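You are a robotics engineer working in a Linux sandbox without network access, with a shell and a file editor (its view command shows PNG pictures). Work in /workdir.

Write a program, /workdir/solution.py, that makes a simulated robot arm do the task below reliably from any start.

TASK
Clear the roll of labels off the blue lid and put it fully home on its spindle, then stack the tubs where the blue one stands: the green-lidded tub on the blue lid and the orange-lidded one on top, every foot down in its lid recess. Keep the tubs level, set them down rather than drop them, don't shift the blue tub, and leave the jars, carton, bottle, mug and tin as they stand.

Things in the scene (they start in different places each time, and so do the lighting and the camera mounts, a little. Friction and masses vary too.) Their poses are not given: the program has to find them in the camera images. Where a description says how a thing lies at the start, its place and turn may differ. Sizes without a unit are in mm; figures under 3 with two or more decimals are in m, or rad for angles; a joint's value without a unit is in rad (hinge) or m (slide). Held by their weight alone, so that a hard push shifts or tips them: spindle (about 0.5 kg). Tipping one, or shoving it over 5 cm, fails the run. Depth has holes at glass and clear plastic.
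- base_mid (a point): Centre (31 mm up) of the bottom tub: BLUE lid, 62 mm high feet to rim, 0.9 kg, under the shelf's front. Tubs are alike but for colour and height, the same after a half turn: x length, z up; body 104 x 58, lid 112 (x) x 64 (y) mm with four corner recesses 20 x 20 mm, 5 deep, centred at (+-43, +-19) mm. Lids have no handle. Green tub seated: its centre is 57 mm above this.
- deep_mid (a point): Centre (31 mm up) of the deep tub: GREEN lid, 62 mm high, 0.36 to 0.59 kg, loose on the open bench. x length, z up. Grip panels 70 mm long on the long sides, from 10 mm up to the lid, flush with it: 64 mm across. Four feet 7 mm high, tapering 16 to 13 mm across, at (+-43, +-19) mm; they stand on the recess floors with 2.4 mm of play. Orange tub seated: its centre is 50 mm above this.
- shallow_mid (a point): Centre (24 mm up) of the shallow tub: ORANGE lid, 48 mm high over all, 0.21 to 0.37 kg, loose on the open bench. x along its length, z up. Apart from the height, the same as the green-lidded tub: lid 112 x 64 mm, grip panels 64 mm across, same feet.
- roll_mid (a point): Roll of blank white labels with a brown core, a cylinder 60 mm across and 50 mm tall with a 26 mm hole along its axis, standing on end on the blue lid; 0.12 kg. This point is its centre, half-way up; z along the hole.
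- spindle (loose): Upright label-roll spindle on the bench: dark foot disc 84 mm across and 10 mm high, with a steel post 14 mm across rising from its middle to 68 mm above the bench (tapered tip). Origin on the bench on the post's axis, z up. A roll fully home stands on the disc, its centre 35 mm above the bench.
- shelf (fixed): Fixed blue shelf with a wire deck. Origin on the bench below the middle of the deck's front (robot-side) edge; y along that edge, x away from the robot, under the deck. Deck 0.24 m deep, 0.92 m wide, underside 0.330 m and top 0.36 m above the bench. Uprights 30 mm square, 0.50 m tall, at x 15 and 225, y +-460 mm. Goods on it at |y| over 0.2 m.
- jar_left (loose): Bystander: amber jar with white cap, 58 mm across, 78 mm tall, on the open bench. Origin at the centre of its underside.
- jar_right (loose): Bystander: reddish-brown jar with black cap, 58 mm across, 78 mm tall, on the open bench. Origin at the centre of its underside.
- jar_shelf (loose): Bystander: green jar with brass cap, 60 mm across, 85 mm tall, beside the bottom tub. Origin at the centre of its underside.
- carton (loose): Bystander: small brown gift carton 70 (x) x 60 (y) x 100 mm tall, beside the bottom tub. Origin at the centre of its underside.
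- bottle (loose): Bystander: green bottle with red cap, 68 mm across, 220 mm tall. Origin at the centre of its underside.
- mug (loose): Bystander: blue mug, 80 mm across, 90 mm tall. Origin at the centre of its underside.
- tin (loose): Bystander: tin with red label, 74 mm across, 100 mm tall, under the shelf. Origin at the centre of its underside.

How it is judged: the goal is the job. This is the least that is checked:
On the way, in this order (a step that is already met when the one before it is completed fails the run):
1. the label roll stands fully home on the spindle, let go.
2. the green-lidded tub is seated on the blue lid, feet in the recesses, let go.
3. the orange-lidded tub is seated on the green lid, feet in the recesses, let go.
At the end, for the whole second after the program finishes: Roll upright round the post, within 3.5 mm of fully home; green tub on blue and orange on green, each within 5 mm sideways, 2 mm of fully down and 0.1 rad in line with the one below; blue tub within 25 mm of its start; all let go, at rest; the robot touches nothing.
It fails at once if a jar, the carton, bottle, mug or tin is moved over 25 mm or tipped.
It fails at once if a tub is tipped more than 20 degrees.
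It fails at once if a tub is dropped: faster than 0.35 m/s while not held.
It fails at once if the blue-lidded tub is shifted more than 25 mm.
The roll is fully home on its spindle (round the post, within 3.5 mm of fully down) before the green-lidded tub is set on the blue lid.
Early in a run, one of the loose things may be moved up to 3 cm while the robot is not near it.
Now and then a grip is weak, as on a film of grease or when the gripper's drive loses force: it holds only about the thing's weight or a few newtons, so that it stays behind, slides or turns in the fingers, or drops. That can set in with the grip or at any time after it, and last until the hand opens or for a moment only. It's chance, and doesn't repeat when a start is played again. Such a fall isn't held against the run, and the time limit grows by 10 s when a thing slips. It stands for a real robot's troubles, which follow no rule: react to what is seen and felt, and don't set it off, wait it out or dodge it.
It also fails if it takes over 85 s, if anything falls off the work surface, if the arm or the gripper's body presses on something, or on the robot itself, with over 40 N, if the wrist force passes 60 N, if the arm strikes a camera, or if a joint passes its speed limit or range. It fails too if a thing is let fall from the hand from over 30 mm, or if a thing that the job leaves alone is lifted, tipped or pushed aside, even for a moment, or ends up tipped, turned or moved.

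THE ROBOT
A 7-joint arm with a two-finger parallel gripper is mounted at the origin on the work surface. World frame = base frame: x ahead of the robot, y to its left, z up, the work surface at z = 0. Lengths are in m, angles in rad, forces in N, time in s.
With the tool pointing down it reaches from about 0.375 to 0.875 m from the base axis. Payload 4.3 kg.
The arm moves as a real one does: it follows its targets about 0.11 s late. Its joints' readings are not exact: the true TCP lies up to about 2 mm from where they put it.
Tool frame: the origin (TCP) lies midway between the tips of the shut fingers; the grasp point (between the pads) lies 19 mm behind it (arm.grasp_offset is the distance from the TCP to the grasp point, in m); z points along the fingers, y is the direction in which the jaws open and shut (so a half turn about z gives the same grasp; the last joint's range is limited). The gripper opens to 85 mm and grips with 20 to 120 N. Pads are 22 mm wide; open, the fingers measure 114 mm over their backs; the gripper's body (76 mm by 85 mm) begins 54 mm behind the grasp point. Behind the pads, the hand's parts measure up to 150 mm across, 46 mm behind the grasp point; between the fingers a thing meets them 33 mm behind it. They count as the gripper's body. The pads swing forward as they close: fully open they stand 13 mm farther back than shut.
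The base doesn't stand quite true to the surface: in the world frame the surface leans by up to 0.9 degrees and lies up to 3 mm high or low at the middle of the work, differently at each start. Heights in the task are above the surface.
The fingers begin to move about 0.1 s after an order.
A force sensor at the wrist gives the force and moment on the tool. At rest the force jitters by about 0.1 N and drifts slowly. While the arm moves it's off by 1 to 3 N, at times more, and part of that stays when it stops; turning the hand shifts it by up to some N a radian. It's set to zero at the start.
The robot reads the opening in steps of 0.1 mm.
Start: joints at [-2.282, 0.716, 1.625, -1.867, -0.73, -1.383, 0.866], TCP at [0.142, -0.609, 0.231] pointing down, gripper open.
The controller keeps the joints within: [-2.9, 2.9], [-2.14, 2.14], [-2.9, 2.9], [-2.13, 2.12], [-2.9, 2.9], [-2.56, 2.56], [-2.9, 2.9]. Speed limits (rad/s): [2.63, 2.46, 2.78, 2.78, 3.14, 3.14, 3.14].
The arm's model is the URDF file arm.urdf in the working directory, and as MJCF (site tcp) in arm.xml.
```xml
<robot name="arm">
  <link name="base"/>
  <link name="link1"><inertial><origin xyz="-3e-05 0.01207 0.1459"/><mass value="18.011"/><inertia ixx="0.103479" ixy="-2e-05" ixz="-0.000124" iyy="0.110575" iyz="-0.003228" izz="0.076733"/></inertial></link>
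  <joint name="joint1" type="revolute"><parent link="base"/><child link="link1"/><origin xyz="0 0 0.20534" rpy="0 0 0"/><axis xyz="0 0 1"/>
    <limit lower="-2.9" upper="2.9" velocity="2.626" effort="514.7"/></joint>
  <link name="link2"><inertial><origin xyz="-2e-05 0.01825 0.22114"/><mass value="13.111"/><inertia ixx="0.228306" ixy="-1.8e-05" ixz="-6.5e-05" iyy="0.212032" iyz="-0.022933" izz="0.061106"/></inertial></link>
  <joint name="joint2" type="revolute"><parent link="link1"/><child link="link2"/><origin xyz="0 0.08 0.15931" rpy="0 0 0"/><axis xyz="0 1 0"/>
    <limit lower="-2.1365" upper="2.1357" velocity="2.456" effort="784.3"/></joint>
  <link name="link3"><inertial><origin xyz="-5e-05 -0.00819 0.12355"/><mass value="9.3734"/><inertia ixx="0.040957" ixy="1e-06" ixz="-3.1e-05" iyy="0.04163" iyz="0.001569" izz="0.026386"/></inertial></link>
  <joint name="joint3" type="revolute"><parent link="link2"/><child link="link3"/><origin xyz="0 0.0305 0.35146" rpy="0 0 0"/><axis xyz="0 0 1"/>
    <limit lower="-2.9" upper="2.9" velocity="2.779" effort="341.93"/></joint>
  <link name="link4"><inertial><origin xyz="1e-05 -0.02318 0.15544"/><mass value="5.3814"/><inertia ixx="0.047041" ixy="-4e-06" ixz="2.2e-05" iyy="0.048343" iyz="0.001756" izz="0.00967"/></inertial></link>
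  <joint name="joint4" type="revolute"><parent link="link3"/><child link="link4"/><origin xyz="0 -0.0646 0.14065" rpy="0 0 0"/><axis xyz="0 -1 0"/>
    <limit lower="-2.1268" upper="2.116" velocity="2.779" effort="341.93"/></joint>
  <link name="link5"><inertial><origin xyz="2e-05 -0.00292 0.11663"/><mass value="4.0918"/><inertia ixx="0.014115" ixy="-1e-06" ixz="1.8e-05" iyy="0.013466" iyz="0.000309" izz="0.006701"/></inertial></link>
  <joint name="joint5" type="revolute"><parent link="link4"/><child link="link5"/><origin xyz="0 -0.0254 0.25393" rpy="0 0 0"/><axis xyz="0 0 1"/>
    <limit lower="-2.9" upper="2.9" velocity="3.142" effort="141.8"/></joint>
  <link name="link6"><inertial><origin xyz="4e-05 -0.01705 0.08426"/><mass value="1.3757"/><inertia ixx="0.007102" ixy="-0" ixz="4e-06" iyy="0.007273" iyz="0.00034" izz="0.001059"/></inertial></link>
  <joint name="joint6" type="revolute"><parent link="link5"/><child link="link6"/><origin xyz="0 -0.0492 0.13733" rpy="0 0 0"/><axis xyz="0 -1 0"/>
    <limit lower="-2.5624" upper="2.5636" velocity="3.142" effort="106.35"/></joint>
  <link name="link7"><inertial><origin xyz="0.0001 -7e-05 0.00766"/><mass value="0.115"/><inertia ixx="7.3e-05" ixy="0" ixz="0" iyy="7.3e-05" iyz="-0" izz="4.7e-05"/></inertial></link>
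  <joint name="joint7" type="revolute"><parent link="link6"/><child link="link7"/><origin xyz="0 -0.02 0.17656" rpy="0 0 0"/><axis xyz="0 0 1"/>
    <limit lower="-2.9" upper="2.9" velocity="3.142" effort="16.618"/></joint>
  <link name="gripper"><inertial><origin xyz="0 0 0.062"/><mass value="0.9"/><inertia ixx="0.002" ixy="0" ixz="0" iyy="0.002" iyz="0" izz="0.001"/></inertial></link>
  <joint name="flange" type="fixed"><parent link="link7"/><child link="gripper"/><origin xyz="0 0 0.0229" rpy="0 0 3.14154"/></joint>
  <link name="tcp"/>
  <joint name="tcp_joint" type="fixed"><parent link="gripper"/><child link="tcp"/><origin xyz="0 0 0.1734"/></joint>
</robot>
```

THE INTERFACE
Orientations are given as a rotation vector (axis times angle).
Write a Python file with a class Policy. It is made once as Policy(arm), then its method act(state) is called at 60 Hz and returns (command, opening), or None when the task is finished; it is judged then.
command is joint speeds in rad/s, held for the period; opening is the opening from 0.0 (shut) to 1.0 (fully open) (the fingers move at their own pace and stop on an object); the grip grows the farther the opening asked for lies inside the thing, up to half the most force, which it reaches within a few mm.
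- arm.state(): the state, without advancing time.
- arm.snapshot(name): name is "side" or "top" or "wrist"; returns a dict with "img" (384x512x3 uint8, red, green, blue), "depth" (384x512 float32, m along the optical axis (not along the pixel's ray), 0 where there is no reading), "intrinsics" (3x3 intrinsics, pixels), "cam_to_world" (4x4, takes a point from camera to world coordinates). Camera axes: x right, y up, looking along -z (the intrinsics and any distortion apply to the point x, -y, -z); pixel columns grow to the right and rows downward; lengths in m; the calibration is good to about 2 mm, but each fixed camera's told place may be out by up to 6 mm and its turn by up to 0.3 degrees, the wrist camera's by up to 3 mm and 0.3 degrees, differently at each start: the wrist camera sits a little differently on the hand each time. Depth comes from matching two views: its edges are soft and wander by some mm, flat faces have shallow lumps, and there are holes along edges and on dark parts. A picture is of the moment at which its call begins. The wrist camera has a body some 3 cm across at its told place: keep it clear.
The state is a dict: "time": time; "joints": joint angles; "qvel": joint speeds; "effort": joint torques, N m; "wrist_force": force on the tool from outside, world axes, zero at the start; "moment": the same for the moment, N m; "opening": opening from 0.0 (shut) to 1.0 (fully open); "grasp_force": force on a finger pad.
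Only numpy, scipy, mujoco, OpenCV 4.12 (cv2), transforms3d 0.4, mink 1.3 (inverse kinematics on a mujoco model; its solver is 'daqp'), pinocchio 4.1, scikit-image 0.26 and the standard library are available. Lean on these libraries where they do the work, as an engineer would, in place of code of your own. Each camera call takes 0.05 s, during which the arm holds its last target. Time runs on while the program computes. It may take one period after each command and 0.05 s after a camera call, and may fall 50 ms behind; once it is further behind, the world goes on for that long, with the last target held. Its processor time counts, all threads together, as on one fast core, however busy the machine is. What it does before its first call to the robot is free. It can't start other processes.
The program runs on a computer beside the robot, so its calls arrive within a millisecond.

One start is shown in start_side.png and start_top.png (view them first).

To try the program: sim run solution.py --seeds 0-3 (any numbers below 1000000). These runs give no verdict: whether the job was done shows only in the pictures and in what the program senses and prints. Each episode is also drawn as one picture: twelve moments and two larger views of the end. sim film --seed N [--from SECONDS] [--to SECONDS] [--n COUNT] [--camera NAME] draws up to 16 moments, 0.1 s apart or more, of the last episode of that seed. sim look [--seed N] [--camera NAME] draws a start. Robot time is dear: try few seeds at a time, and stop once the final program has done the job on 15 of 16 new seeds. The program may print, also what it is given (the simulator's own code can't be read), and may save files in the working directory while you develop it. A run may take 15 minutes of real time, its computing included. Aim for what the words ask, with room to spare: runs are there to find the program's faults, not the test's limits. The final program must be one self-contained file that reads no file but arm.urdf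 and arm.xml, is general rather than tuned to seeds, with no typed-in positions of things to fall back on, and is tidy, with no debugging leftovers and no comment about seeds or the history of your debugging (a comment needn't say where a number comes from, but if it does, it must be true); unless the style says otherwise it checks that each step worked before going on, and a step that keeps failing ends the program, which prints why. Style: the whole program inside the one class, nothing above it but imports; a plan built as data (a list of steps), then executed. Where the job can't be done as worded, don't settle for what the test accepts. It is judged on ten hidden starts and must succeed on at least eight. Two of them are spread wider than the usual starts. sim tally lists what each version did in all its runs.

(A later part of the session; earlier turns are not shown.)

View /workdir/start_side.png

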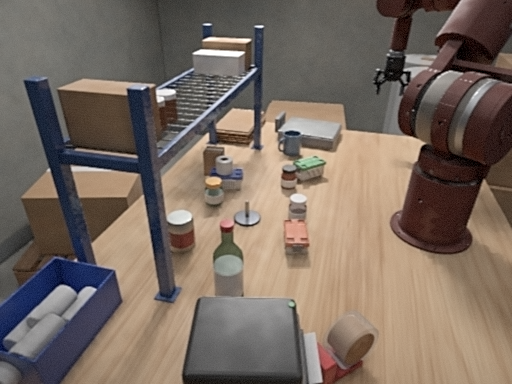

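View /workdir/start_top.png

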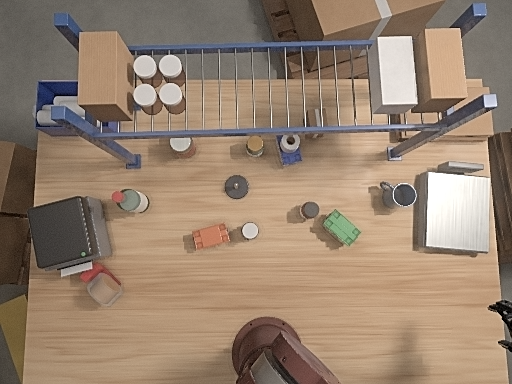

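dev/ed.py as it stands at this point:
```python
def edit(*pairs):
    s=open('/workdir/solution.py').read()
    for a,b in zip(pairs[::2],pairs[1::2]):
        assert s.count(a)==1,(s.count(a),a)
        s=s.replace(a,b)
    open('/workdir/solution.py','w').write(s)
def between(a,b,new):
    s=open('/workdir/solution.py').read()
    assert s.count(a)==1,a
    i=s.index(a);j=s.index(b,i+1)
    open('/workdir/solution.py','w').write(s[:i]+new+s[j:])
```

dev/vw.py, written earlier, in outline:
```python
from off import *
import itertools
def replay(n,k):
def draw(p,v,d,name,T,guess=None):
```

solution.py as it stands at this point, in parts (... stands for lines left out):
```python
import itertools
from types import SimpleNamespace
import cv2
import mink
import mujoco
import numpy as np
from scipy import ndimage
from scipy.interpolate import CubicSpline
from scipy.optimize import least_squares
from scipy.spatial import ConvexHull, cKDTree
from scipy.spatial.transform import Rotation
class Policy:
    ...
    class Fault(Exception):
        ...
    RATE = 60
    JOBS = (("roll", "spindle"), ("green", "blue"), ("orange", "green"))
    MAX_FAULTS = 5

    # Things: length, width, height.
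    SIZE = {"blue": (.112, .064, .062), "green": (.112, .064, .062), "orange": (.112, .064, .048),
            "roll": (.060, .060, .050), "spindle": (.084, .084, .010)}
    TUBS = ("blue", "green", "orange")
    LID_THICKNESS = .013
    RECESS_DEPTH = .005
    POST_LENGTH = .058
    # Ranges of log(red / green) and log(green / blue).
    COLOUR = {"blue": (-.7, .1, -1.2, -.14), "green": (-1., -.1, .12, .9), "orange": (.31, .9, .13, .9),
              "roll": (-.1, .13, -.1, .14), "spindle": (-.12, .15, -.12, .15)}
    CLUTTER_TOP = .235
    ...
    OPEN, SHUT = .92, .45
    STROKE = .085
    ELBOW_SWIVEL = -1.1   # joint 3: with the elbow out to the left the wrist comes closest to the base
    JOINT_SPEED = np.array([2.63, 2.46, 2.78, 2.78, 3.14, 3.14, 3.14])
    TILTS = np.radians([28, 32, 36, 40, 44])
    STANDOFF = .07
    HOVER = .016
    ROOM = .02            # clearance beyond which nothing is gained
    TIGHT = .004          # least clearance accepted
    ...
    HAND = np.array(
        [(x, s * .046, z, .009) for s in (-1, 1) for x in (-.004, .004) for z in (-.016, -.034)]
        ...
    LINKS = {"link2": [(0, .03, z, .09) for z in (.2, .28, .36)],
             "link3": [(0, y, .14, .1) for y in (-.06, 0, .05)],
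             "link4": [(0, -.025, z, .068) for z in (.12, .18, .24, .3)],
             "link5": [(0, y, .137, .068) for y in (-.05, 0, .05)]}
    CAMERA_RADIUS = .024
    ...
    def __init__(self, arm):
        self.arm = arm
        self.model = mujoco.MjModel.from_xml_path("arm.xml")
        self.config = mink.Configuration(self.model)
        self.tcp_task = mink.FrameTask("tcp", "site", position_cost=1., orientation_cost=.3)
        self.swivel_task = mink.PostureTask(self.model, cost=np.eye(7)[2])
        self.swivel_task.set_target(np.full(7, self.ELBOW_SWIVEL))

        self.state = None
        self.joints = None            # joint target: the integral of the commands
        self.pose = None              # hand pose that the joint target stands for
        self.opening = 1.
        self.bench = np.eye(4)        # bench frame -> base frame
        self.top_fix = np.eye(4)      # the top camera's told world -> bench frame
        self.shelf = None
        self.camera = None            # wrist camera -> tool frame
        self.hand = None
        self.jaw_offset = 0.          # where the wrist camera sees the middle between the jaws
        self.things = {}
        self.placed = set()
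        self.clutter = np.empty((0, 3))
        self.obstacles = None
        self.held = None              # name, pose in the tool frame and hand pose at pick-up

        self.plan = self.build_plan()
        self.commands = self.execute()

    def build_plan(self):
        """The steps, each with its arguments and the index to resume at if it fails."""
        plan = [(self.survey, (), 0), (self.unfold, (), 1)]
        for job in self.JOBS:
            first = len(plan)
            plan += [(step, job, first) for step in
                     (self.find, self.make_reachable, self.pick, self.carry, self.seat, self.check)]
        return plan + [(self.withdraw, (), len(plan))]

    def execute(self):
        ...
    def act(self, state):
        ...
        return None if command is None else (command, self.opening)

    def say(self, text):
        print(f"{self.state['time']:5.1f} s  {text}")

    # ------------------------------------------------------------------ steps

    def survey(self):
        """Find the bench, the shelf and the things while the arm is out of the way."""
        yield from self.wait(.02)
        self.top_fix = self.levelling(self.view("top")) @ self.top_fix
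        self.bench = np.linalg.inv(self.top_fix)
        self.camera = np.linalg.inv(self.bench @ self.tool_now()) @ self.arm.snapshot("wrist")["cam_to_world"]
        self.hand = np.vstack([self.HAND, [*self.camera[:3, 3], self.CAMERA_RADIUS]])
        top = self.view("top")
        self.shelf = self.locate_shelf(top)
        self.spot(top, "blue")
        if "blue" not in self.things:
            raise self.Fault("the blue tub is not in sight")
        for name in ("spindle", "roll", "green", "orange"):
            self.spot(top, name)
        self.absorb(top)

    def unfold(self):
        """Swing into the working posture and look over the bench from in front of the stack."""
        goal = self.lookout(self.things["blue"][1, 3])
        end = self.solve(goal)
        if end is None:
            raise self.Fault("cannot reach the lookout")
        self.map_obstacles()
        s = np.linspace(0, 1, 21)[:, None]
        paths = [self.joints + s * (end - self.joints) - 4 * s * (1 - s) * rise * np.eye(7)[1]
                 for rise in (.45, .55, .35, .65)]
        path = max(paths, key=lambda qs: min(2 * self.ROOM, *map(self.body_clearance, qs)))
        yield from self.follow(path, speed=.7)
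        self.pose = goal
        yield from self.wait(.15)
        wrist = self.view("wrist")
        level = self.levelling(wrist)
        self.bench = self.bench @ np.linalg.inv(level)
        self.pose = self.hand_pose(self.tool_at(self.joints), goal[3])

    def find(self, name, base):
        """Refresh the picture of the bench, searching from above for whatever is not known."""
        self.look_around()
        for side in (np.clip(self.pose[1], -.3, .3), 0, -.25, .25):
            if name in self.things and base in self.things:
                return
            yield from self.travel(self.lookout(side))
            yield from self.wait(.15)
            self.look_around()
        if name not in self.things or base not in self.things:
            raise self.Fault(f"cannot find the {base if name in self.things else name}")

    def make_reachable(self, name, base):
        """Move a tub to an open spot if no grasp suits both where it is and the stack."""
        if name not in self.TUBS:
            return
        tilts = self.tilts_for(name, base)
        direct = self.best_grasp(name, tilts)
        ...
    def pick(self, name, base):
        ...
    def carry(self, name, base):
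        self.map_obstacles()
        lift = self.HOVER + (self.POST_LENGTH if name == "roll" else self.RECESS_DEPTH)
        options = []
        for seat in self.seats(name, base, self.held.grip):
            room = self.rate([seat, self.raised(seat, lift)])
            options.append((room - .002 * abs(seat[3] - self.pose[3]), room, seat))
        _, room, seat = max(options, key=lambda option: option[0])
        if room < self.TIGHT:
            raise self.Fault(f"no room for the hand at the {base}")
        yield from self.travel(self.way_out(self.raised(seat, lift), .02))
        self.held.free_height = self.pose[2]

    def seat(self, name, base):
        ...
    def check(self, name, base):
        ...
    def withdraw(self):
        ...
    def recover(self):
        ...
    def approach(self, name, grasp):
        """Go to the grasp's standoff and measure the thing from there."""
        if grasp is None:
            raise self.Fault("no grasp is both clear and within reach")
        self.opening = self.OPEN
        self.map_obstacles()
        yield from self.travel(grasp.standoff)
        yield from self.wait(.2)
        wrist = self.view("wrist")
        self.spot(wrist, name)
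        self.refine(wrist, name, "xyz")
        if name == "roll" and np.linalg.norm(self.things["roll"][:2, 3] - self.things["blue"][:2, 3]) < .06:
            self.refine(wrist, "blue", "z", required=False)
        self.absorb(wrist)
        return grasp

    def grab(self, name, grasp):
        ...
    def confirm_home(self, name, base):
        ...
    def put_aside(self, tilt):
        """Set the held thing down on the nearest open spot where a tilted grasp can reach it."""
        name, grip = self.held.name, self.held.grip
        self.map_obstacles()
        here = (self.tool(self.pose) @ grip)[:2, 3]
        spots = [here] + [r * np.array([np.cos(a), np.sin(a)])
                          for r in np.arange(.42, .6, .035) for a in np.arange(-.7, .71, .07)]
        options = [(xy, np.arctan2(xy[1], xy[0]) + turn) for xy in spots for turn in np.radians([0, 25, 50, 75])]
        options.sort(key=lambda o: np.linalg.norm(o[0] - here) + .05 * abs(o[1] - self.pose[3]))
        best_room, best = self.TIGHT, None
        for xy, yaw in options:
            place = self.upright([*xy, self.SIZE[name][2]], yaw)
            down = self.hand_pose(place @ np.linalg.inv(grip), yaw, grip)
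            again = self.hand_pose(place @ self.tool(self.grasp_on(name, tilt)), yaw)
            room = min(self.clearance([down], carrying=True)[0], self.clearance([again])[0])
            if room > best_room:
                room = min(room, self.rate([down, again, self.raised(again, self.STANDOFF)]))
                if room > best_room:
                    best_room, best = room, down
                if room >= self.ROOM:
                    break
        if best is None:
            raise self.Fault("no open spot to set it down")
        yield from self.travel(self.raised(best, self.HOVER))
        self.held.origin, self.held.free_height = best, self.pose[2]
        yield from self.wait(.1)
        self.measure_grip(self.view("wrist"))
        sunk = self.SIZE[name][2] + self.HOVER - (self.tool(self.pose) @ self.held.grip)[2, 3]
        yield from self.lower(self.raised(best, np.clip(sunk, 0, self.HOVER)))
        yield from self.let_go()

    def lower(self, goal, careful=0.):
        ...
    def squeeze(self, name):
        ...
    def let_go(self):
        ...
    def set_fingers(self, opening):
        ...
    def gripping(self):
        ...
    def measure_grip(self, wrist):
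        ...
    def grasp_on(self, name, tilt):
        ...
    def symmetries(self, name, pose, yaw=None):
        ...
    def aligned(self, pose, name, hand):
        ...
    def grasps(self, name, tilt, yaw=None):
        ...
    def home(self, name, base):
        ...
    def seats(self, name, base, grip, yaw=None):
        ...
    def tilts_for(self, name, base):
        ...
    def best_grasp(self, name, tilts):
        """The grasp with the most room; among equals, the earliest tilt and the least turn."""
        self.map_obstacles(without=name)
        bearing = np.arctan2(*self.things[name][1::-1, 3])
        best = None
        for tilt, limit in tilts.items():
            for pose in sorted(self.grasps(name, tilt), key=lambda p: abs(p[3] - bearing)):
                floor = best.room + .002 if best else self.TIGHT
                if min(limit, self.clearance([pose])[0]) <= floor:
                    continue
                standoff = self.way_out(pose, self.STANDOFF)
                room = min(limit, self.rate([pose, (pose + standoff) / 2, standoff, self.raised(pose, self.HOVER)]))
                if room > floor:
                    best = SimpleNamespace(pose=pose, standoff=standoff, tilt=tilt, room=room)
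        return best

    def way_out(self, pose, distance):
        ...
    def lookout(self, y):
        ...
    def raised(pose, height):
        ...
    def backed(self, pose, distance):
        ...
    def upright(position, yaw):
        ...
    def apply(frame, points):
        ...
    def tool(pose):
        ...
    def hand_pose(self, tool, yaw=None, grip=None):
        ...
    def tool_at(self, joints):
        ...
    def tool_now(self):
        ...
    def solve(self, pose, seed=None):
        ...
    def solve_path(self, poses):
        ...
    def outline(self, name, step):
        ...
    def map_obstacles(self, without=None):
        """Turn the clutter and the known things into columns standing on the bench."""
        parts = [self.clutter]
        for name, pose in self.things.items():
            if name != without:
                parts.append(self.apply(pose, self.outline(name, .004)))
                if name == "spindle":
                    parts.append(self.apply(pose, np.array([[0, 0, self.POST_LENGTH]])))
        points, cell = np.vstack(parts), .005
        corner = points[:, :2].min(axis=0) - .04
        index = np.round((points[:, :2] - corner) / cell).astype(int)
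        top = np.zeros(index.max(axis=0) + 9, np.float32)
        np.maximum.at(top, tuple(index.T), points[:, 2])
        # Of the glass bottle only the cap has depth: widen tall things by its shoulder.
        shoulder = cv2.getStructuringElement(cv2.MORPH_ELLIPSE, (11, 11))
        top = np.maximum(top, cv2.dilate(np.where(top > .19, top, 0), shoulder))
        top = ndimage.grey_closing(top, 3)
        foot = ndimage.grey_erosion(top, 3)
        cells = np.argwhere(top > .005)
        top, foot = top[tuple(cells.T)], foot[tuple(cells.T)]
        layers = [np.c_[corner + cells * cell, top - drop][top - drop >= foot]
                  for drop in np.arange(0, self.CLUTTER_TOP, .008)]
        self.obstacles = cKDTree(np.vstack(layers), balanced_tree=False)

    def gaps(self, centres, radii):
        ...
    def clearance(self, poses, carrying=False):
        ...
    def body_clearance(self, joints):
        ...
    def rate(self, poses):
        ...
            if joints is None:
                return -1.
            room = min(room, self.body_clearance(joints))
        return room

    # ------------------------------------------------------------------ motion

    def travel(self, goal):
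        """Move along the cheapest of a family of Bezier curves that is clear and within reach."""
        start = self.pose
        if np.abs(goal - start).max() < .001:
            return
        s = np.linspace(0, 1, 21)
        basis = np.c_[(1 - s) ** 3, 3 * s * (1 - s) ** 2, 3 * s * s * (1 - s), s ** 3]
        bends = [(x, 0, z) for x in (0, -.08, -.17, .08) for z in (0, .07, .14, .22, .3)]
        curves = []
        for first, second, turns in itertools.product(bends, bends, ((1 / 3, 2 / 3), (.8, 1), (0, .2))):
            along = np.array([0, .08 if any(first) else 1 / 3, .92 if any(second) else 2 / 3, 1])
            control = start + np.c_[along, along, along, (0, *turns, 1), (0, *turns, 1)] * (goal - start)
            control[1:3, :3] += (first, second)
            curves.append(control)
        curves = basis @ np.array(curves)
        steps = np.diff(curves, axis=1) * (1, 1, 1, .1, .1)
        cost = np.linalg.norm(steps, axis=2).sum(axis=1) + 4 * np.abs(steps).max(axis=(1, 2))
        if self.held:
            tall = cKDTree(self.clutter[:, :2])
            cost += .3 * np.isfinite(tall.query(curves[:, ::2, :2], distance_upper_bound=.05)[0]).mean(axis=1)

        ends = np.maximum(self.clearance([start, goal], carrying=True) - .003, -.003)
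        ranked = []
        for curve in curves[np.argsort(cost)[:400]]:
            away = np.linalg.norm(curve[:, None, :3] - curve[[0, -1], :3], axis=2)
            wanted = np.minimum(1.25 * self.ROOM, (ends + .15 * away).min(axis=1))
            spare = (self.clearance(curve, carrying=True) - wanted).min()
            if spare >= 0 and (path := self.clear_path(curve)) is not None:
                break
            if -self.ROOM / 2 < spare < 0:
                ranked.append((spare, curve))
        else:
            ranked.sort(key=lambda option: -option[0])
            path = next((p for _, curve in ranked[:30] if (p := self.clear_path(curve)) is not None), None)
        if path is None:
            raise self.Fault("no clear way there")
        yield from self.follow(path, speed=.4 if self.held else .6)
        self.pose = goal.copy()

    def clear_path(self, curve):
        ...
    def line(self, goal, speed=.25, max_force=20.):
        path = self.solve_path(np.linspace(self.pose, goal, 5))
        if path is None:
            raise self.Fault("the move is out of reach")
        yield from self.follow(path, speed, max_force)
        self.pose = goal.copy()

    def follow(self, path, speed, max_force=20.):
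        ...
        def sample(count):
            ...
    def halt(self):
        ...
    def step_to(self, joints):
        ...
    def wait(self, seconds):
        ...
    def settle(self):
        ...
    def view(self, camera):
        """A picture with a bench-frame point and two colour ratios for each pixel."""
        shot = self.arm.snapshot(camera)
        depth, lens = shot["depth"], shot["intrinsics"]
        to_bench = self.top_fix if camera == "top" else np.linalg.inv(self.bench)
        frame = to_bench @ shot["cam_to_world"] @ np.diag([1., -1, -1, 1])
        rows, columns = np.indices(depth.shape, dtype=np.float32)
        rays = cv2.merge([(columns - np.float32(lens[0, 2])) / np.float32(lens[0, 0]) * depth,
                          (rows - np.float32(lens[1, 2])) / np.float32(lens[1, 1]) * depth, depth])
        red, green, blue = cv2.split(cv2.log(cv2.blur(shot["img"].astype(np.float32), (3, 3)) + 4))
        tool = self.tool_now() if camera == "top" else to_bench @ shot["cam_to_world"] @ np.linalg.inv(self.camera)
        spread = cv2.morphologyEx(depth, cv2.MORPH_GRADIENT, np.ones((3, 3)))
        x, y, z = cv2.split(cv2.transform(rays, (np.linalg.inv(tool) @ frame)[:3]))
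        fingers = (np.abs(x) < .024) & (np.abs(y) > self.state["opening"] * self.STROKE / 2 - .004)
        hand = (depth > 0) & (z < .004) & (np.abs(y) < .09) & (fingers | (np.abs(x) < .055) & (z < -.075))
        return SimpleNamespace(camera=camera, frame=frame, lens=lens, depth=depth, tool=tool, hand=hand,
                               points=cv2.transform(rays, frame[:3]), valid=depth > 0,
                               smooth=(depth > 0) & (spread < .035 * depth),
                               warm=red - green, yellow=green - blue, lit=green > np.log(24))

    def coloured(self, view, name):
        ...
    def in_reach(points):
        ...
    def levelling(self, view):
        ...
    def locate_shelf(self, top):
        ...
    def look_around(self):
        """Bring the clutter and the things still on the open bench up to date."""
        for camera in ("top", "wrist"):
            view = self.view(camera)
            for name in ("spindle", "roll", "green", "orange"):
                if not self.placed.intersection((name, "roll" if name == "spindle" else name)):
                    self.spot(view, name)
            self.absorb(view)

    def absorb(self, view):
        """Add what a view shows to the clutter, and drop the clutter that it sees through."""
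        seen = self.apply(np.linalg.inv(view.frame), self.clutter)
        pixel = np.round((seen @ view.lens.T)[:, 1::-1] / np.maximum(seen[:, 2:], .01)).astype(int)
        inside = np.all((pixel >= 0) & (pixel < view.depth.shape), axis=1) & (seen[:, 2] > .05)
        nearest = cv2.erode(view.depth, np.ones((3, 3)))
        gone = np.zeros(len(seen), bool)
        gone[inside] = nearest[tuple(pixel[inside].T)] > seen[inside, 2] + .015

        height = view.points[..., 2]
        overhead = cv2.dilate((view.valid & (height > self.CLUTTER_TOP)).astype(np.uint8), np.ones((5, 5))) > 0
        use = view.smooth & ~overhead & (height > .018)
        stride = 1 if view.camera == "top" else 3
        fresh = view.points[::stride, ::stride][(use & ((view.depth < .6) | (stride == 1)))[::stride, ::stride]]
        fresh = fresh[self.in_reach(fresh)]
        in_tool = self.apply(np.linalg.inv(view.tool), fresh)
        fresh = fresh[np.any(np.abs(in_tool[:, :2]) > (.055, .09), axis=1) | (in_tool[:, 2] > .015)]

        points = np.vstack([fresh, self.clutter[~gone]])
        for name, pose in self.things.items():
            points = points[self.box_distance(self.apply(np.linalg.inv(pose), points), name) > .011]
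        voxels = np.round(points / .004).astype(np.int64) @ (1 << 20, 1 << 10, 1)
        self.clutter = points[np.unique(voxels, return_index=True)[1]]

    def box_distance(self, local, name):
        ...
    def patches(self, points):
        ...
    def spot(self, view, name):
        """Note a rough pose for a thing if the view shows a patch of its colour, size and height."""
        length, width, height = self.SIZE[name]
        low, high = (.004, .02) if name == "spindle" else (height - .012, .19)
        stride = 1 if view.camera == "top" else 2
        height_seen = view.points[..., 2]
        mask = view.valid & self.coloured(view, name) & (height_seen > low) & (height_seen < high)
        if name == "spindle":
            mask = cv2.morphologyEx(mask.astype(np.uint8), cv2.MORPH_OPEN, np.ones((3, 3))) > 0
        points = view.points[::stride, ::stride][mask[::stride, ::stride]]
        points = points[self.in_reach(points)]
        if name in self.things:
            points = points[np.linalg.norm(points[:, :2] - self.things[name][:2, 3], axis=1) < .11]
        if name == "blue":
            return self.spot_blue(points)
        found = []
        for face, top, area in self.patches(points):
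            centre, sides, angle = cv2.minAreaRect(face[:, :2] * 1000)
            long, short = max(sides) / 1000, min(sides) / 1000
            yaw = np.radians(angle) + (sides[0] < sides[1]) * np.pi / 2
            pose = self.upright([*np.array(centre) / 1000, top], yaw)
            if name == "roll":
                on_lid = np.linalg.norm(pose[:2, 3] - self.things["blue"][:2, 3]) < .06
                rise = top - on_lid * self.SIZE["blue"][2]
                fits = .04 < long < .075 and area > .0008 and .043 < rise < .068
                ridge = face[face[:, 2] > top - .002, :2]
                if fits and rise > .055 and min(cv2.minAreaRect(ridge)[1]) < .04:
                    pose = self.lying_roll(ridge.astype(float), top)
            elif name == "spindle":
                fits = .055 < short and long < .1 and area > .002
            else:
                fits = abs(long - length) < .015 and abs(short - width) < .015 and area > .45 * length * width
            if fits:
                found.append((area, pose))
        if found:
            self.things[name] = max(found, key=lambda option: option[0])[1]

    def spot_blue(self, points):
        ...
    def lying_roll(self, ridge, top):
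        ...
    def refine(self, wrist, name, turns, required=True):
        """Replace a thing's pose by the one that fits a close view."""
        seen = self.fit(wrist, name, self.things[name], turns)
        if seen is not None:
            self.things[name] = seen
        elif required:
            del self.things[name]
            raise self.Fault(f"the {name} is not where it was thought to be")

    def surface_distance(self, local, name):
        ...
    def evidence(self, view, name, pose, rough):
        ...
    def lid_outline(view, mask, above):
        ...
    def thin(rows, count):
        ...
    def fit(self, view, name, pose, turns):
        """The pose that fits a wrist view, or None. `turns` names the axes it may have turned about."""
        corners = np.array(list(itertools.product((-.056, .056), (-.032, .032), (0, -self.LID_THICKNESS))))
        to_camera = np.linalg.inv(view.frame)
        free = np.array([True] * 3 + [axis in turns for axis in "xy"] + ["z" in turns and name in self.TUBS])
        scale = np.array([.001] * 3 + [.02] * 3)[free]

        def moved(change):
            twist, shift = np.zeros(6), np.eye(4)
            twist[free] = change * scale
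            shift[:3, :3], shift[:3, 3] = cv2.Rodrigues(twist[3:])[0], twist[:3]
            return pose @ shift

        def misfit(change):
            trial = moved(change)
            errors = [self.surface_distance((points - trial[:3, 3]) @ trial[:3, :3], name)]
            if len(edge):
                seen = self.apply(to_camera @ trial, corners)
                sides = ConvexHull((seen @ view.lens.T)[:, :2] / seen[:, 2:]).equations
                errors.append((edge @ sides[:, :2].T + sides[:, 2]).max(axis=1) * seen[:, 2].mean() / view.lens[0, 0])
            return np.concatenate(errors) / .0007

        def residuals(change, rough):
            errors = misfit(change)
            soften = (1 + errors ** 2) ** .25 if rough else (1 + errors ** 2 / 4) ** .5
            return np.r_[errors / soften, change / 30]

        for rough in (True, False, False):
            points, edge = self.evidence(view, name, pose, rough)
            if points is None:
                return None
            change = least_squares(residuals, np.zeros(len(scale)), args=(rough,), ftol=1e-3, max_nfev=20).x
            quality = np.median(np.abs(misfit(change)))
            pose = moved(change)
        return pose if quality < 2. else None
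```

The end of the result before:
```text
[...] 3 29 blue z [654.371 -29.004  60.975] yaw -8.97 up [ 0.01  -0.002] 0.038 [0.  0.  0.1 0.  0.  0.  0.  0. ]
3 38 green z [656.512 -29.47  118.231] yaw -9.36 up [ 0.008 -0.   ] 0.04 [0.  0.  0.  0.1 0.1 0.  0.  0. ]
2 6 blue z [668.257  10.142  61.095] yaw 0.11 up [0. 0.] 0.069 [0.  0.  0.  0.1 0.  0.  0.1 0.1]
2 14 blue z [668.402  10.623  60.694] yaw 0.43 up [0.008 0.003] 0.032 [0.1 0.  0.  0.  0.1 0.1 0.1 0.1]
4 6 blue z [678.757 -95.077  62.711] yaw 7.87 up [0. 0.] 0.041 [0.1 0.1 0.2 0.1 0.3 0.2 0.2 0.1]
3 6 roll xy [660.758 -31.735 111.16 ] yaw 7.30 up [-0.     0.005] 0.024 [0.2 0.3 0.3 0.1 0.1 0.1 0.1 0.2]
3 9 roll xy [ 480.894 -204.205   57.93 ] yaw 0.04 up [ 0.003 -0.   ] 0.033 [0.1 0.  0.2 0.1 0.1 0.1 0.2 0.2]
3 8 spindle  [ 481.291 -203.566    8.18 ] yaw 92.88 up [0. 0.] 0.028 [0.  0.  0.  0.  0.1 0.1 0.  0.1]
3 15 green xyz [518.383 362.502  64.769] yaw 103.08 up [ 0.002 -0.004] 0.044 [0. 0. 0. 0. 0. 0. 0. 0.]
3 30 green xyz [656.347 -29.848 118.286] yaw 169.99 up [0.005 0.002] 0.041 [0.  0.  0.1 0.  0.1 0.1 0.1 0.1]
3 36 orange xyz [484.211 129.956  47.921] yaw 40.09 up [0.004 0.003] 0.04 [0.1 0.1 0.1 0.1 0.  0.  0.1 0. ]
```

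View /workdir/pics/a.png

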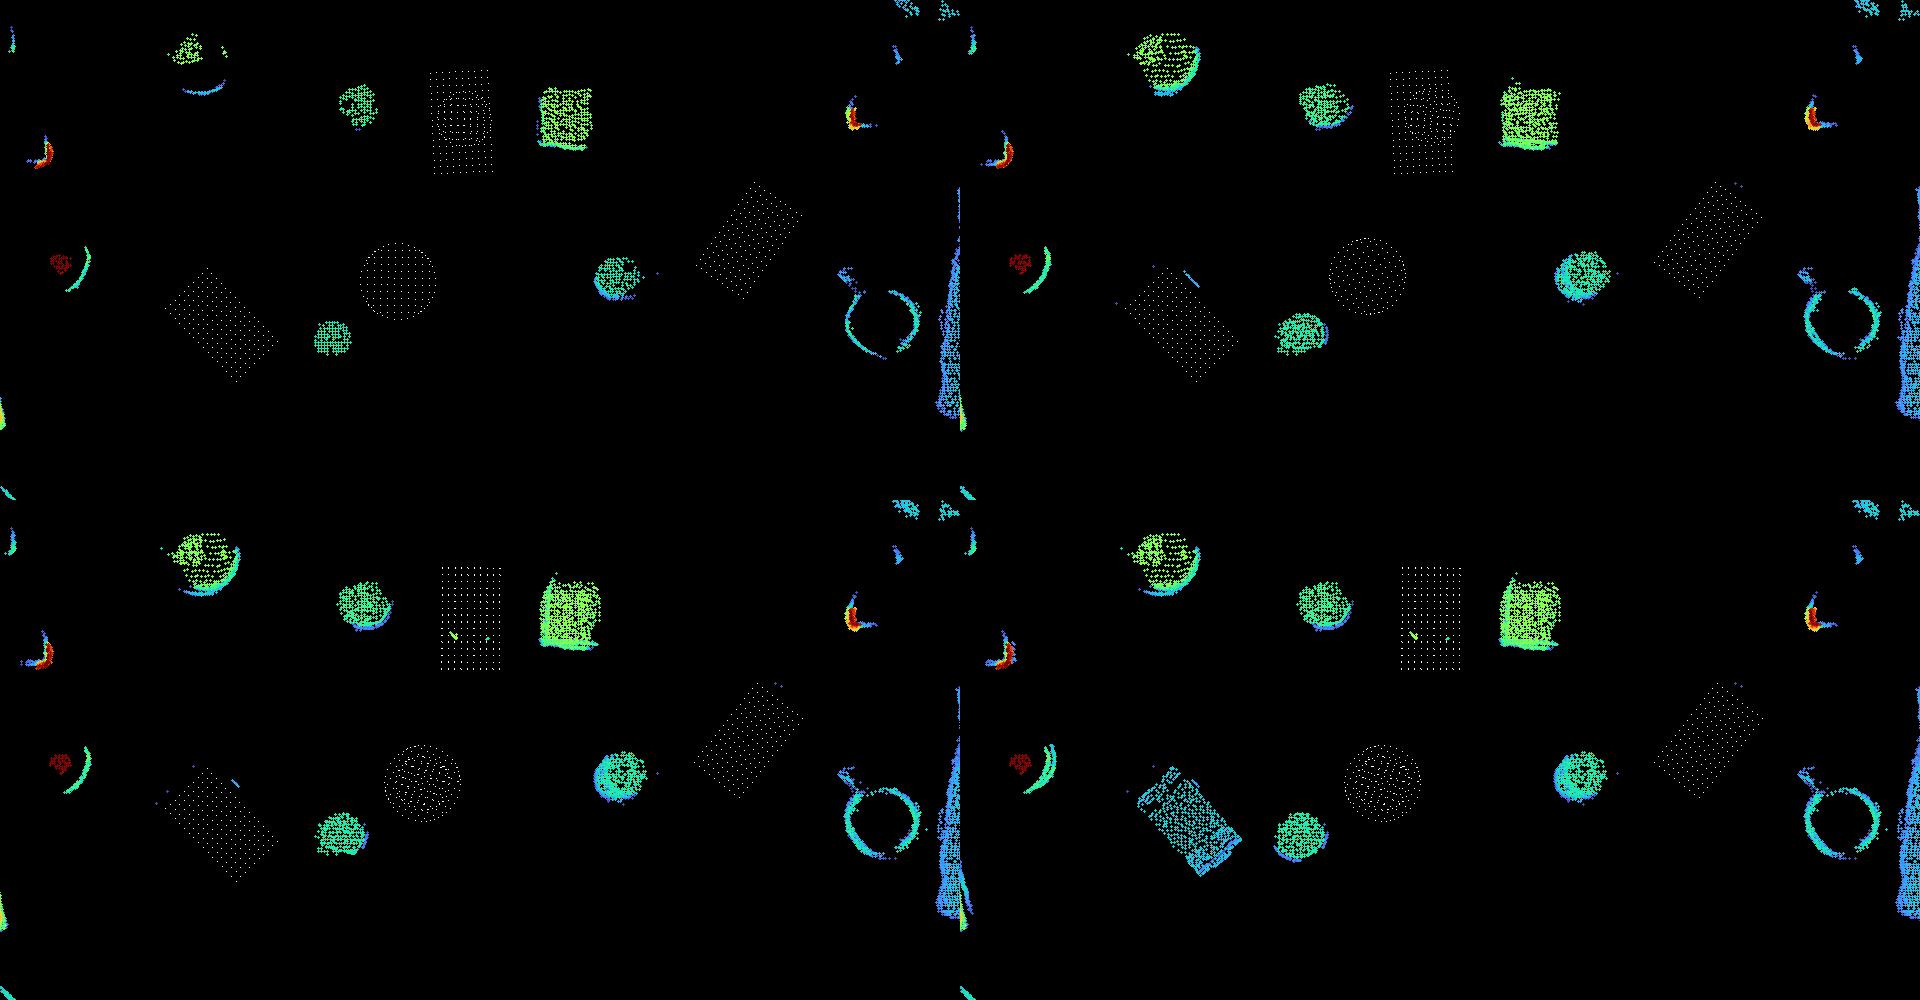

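```bash
cd /workdir/dev; python - <<'E'
from ed import *
between('    def survey(self)','    def find(self','''    def survey(self):
        """Find the bench, the shelf and the things while the arm is out of the way."""
        yield from self.wait(.02)
        self.top_fix = self.levelling(self.view("top")) @ self.top_fix
        self.bench = np.linalg.inv(self.top_fix)
        self.camera = np.linalg.inv(self.bench @ self.tool_now()) @ self.arm.snapshot("wrist")["cam_to_world"]
        self.hand = np.vstack([self.HAND, [*self.camera[:3, 3], self.CAMERA_RADIUS]])
        top = self.overview = self.view("top")
        self.shelf = self.locate_shelf(top)
        self.spot(top, "blue")
        if "blue" not in self.things:
            raise self.Fault("the blue tub is not in sight")
        for name in self.LOOSE:
            self.spot(top, name)
        self.absorb(top)

    def unfold(self):
        """Swing into the working posture, above the bench and in front of the stack."""
        goal = self.lookout(self.things["blue"][1, 3])
        end = self.solve(goal)
        if end is None:
            raise self.Fault("cannot reach the lookout")
        self.map_obstacles()
        s = np.linspace(0, 1, 21)[:, None]
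        paths = [self.joints + s * (end - self.joints) - 4 * s * (1 - s) * rise * np.eye(7)[1]
                 for rise in (.45, .55, .35, .65)]
        path = max(paths, key=lambda qs: min(2 * self.ROOM, *map(self.body_clearance, qs)))
        yield from self.follow(path, speed=.7)
        self.pose = goal

    def register(self):
        """Level the bench by the wrist camera and slide the top camera's map onto what it sees."""
        yield from self.wait(.15)
        self.bench = self.bench @ np.linalg.inv(self.levelling(self.view("wrist")))
        self.pose = self.hand_pose(self.tool_at(self.joints), self.pose[3])
        cell, slack, maps = .002, 10, []
        for view in (self.overview, self.view("wrist")):
            points = view.points[view.smooth & ~view.hand]
            points = points[(points[:, 2] > .04) & (points[:, 2] < .125)]
            seen = np.histogram2d(*points[:, :2].T, bins=(250, 350), range=((.3, .8), (-.35, .35)))[0] > 0
            maps.append(ndimage.gaussian_filter(ndimage.binary_closing(seen, iterations=2).astype(np.float32), 4))
        match = cv2.matchTemplate(maps[1], maps[0][slack:-slack, slack:-slack], cv2.TM_CCORR)
        shift = self.upright([*(np.array(np.unravel_index(match.argmax(), match.shape)) - slack) * cell, 0], 0)
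        self.top_fix, self.shelf = shift @ self.top_fix, shift @ self.shelf
        self.clutter = self.apply(shift, self.clutter)
        self.things = {name: shift @ pose for name, pose in self.things.items()}

''')
edit('(self.unfold, (), 1)]','(self.unfold, (), 1), (self.register, (), 2)]',
'''    LID_THICKNESS''','''    LOOSE = ("spindle", "roll", "green", "orange")
    LID_THICKNESS''',
'''for name in ("spindle", "roll", "green", "orange"):''','for name in self.LOOSE:',
'''        self.shelf = None
''','''        self.overview = None          # the top view taken before the arm moved
        self.shelf = None
''',
'''        self.placed = set()
''','''        self.placed = set()
        self.dead_ends = []           # grasp poses to or from which no way was found
''',
'''        spread = cv2.morphologyEx(depth, cv2.MORPH_GRADIENT, np.ones((3, 3)))
''','''        window = np.ones((3, 3))
        spread = cv2.dilate(depth, window) - cv2.erode(np.where(depth > 0, depth, np.float32(9)), window)
''',
'tool=tool, hand=hand,','tool=tool, hand=hand,\n                               located=set(),',
'''            self.things[name] = max(found, key=lambda option: option[0])[1]
''','''            self.things[name] = max(found, key=lambda option: option[0])[1]
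            view.located.add(name)
''',
'''            self.things[name] = seen
''','''            self.things[name] = seen
            wrist.located.add(name)
''',
'''        for name, pose in self.things.items():
            points = points[self.box_distance(self.apply(np.linalg.inv(pose), points), name) > .011]
        voxels''','''        keep = np.ones(len(points), bool)
        for name, pose in self.things.items():
            distance = self.box_distance(self.apply(np.linalg.inv(pose), points), name)
            keep &= distance > .011
            if name not in view.located:
                keep[:len(fresh)] &= distance[:len(fresh)] > .022
        points = points[keep]
        voxels''',
'''        parts = [self.clutter]
''','''        neighbours = cKDTree(self.clutter).query(self.clutter, [4], distance_upper_bound=.01)[0]
        parts = [self.clutter[np.isfinite(neighbours[:, 0])]]
''',
'''                floor = best.room''','''                if pose[3] - bearing > np.pi - 1.6 * abs(tilt) or any(
                        np.all(np.abs(pose - end) < (.015, .015, .015, .1, .1)) for end in self.dead_ends):
                    continue
                floor = best.room''',
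'''        yield from self.travel(grasp.standoff)
''','''        yield from self.travel(grasp.standoff, blame=grasp.pose)
''',
'''        yield from self.travel(self.way_out(self.raised(seat, lift), .02))
''','''        yield from self.travel(self.way_out(self.raised(seat, lift), .02), blame=self.held.origin)
''',
'''        yield from self.travel(self.raised(best, self.HOVER))
''','''        yield from self.travel(self.raised(best, self.HOVER), blame=self.held.origin)
''',
'''    def travel(self, goal):
        """Move along the cheapest of a family of Bezier curves that is clear and within reach."""''','''    def travel(self, goal, blame=None):
        """Move along the cheapest of a family of Bezier curves that is clear and within reach.

        If there is none, the grasp pose `blame` is not chosen again."""''',
'''        if path is None:
            raise self.Fault("no clear way there")''','''        if path is None:
            if blame is not None:
                self.dead_ends.append(blame)
            raise self.Fault("no clear way there")''')
E
cat > t.py <<'E'
from vw import *
np.set_printoptions(precision=1)
for n in (1,2,3,4):
    p,top,d=replay(n,2);S,L=load(n);p.overview=top;p.shelf=np.eye(4);p.things=dict(S[3][5]);old=dict(p.things)
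    p.arm.d={'wrist':S[3][2]};p.state=min(L,key=lambda l:abs(l[0]['time']-S[3][0]))[0];p.joints=p.state['joints'];p.pose=np.zeros(5)
    t=time.process_time();list(p.register());print(n,p.shelf[:2,3]*1000,time.process_time()-t)
    v=p.view('wrist')
    for k in p.LOOSE:
        p.spot(v,k)
        if k in v.located:print('   ',k,(p.things[k]-old[k])[:2,3]*1000)
E
python t.py
```

```text
1 [6. 2.] 0.03951331300000005
    spindle [-2.7  0.5]
    roll [ 1.8 -0.7]
2 [  4. -12.] 0.03651472100000008
    spindle [ 5.3 -9.8]
    roll [ 5.6 -9.4]
3 [0. 2.] 0.042088719999999746
    spindle [3.9 3.7]
    roll [4.9 2.2]
    orange [-0.3  4. ]
4 [ 8. -8.] 0.03793617000000005
    spindle [ 5.3 -8.7]
    roll [ 5.5 -7.2]
    orange [19.  16.8]
```

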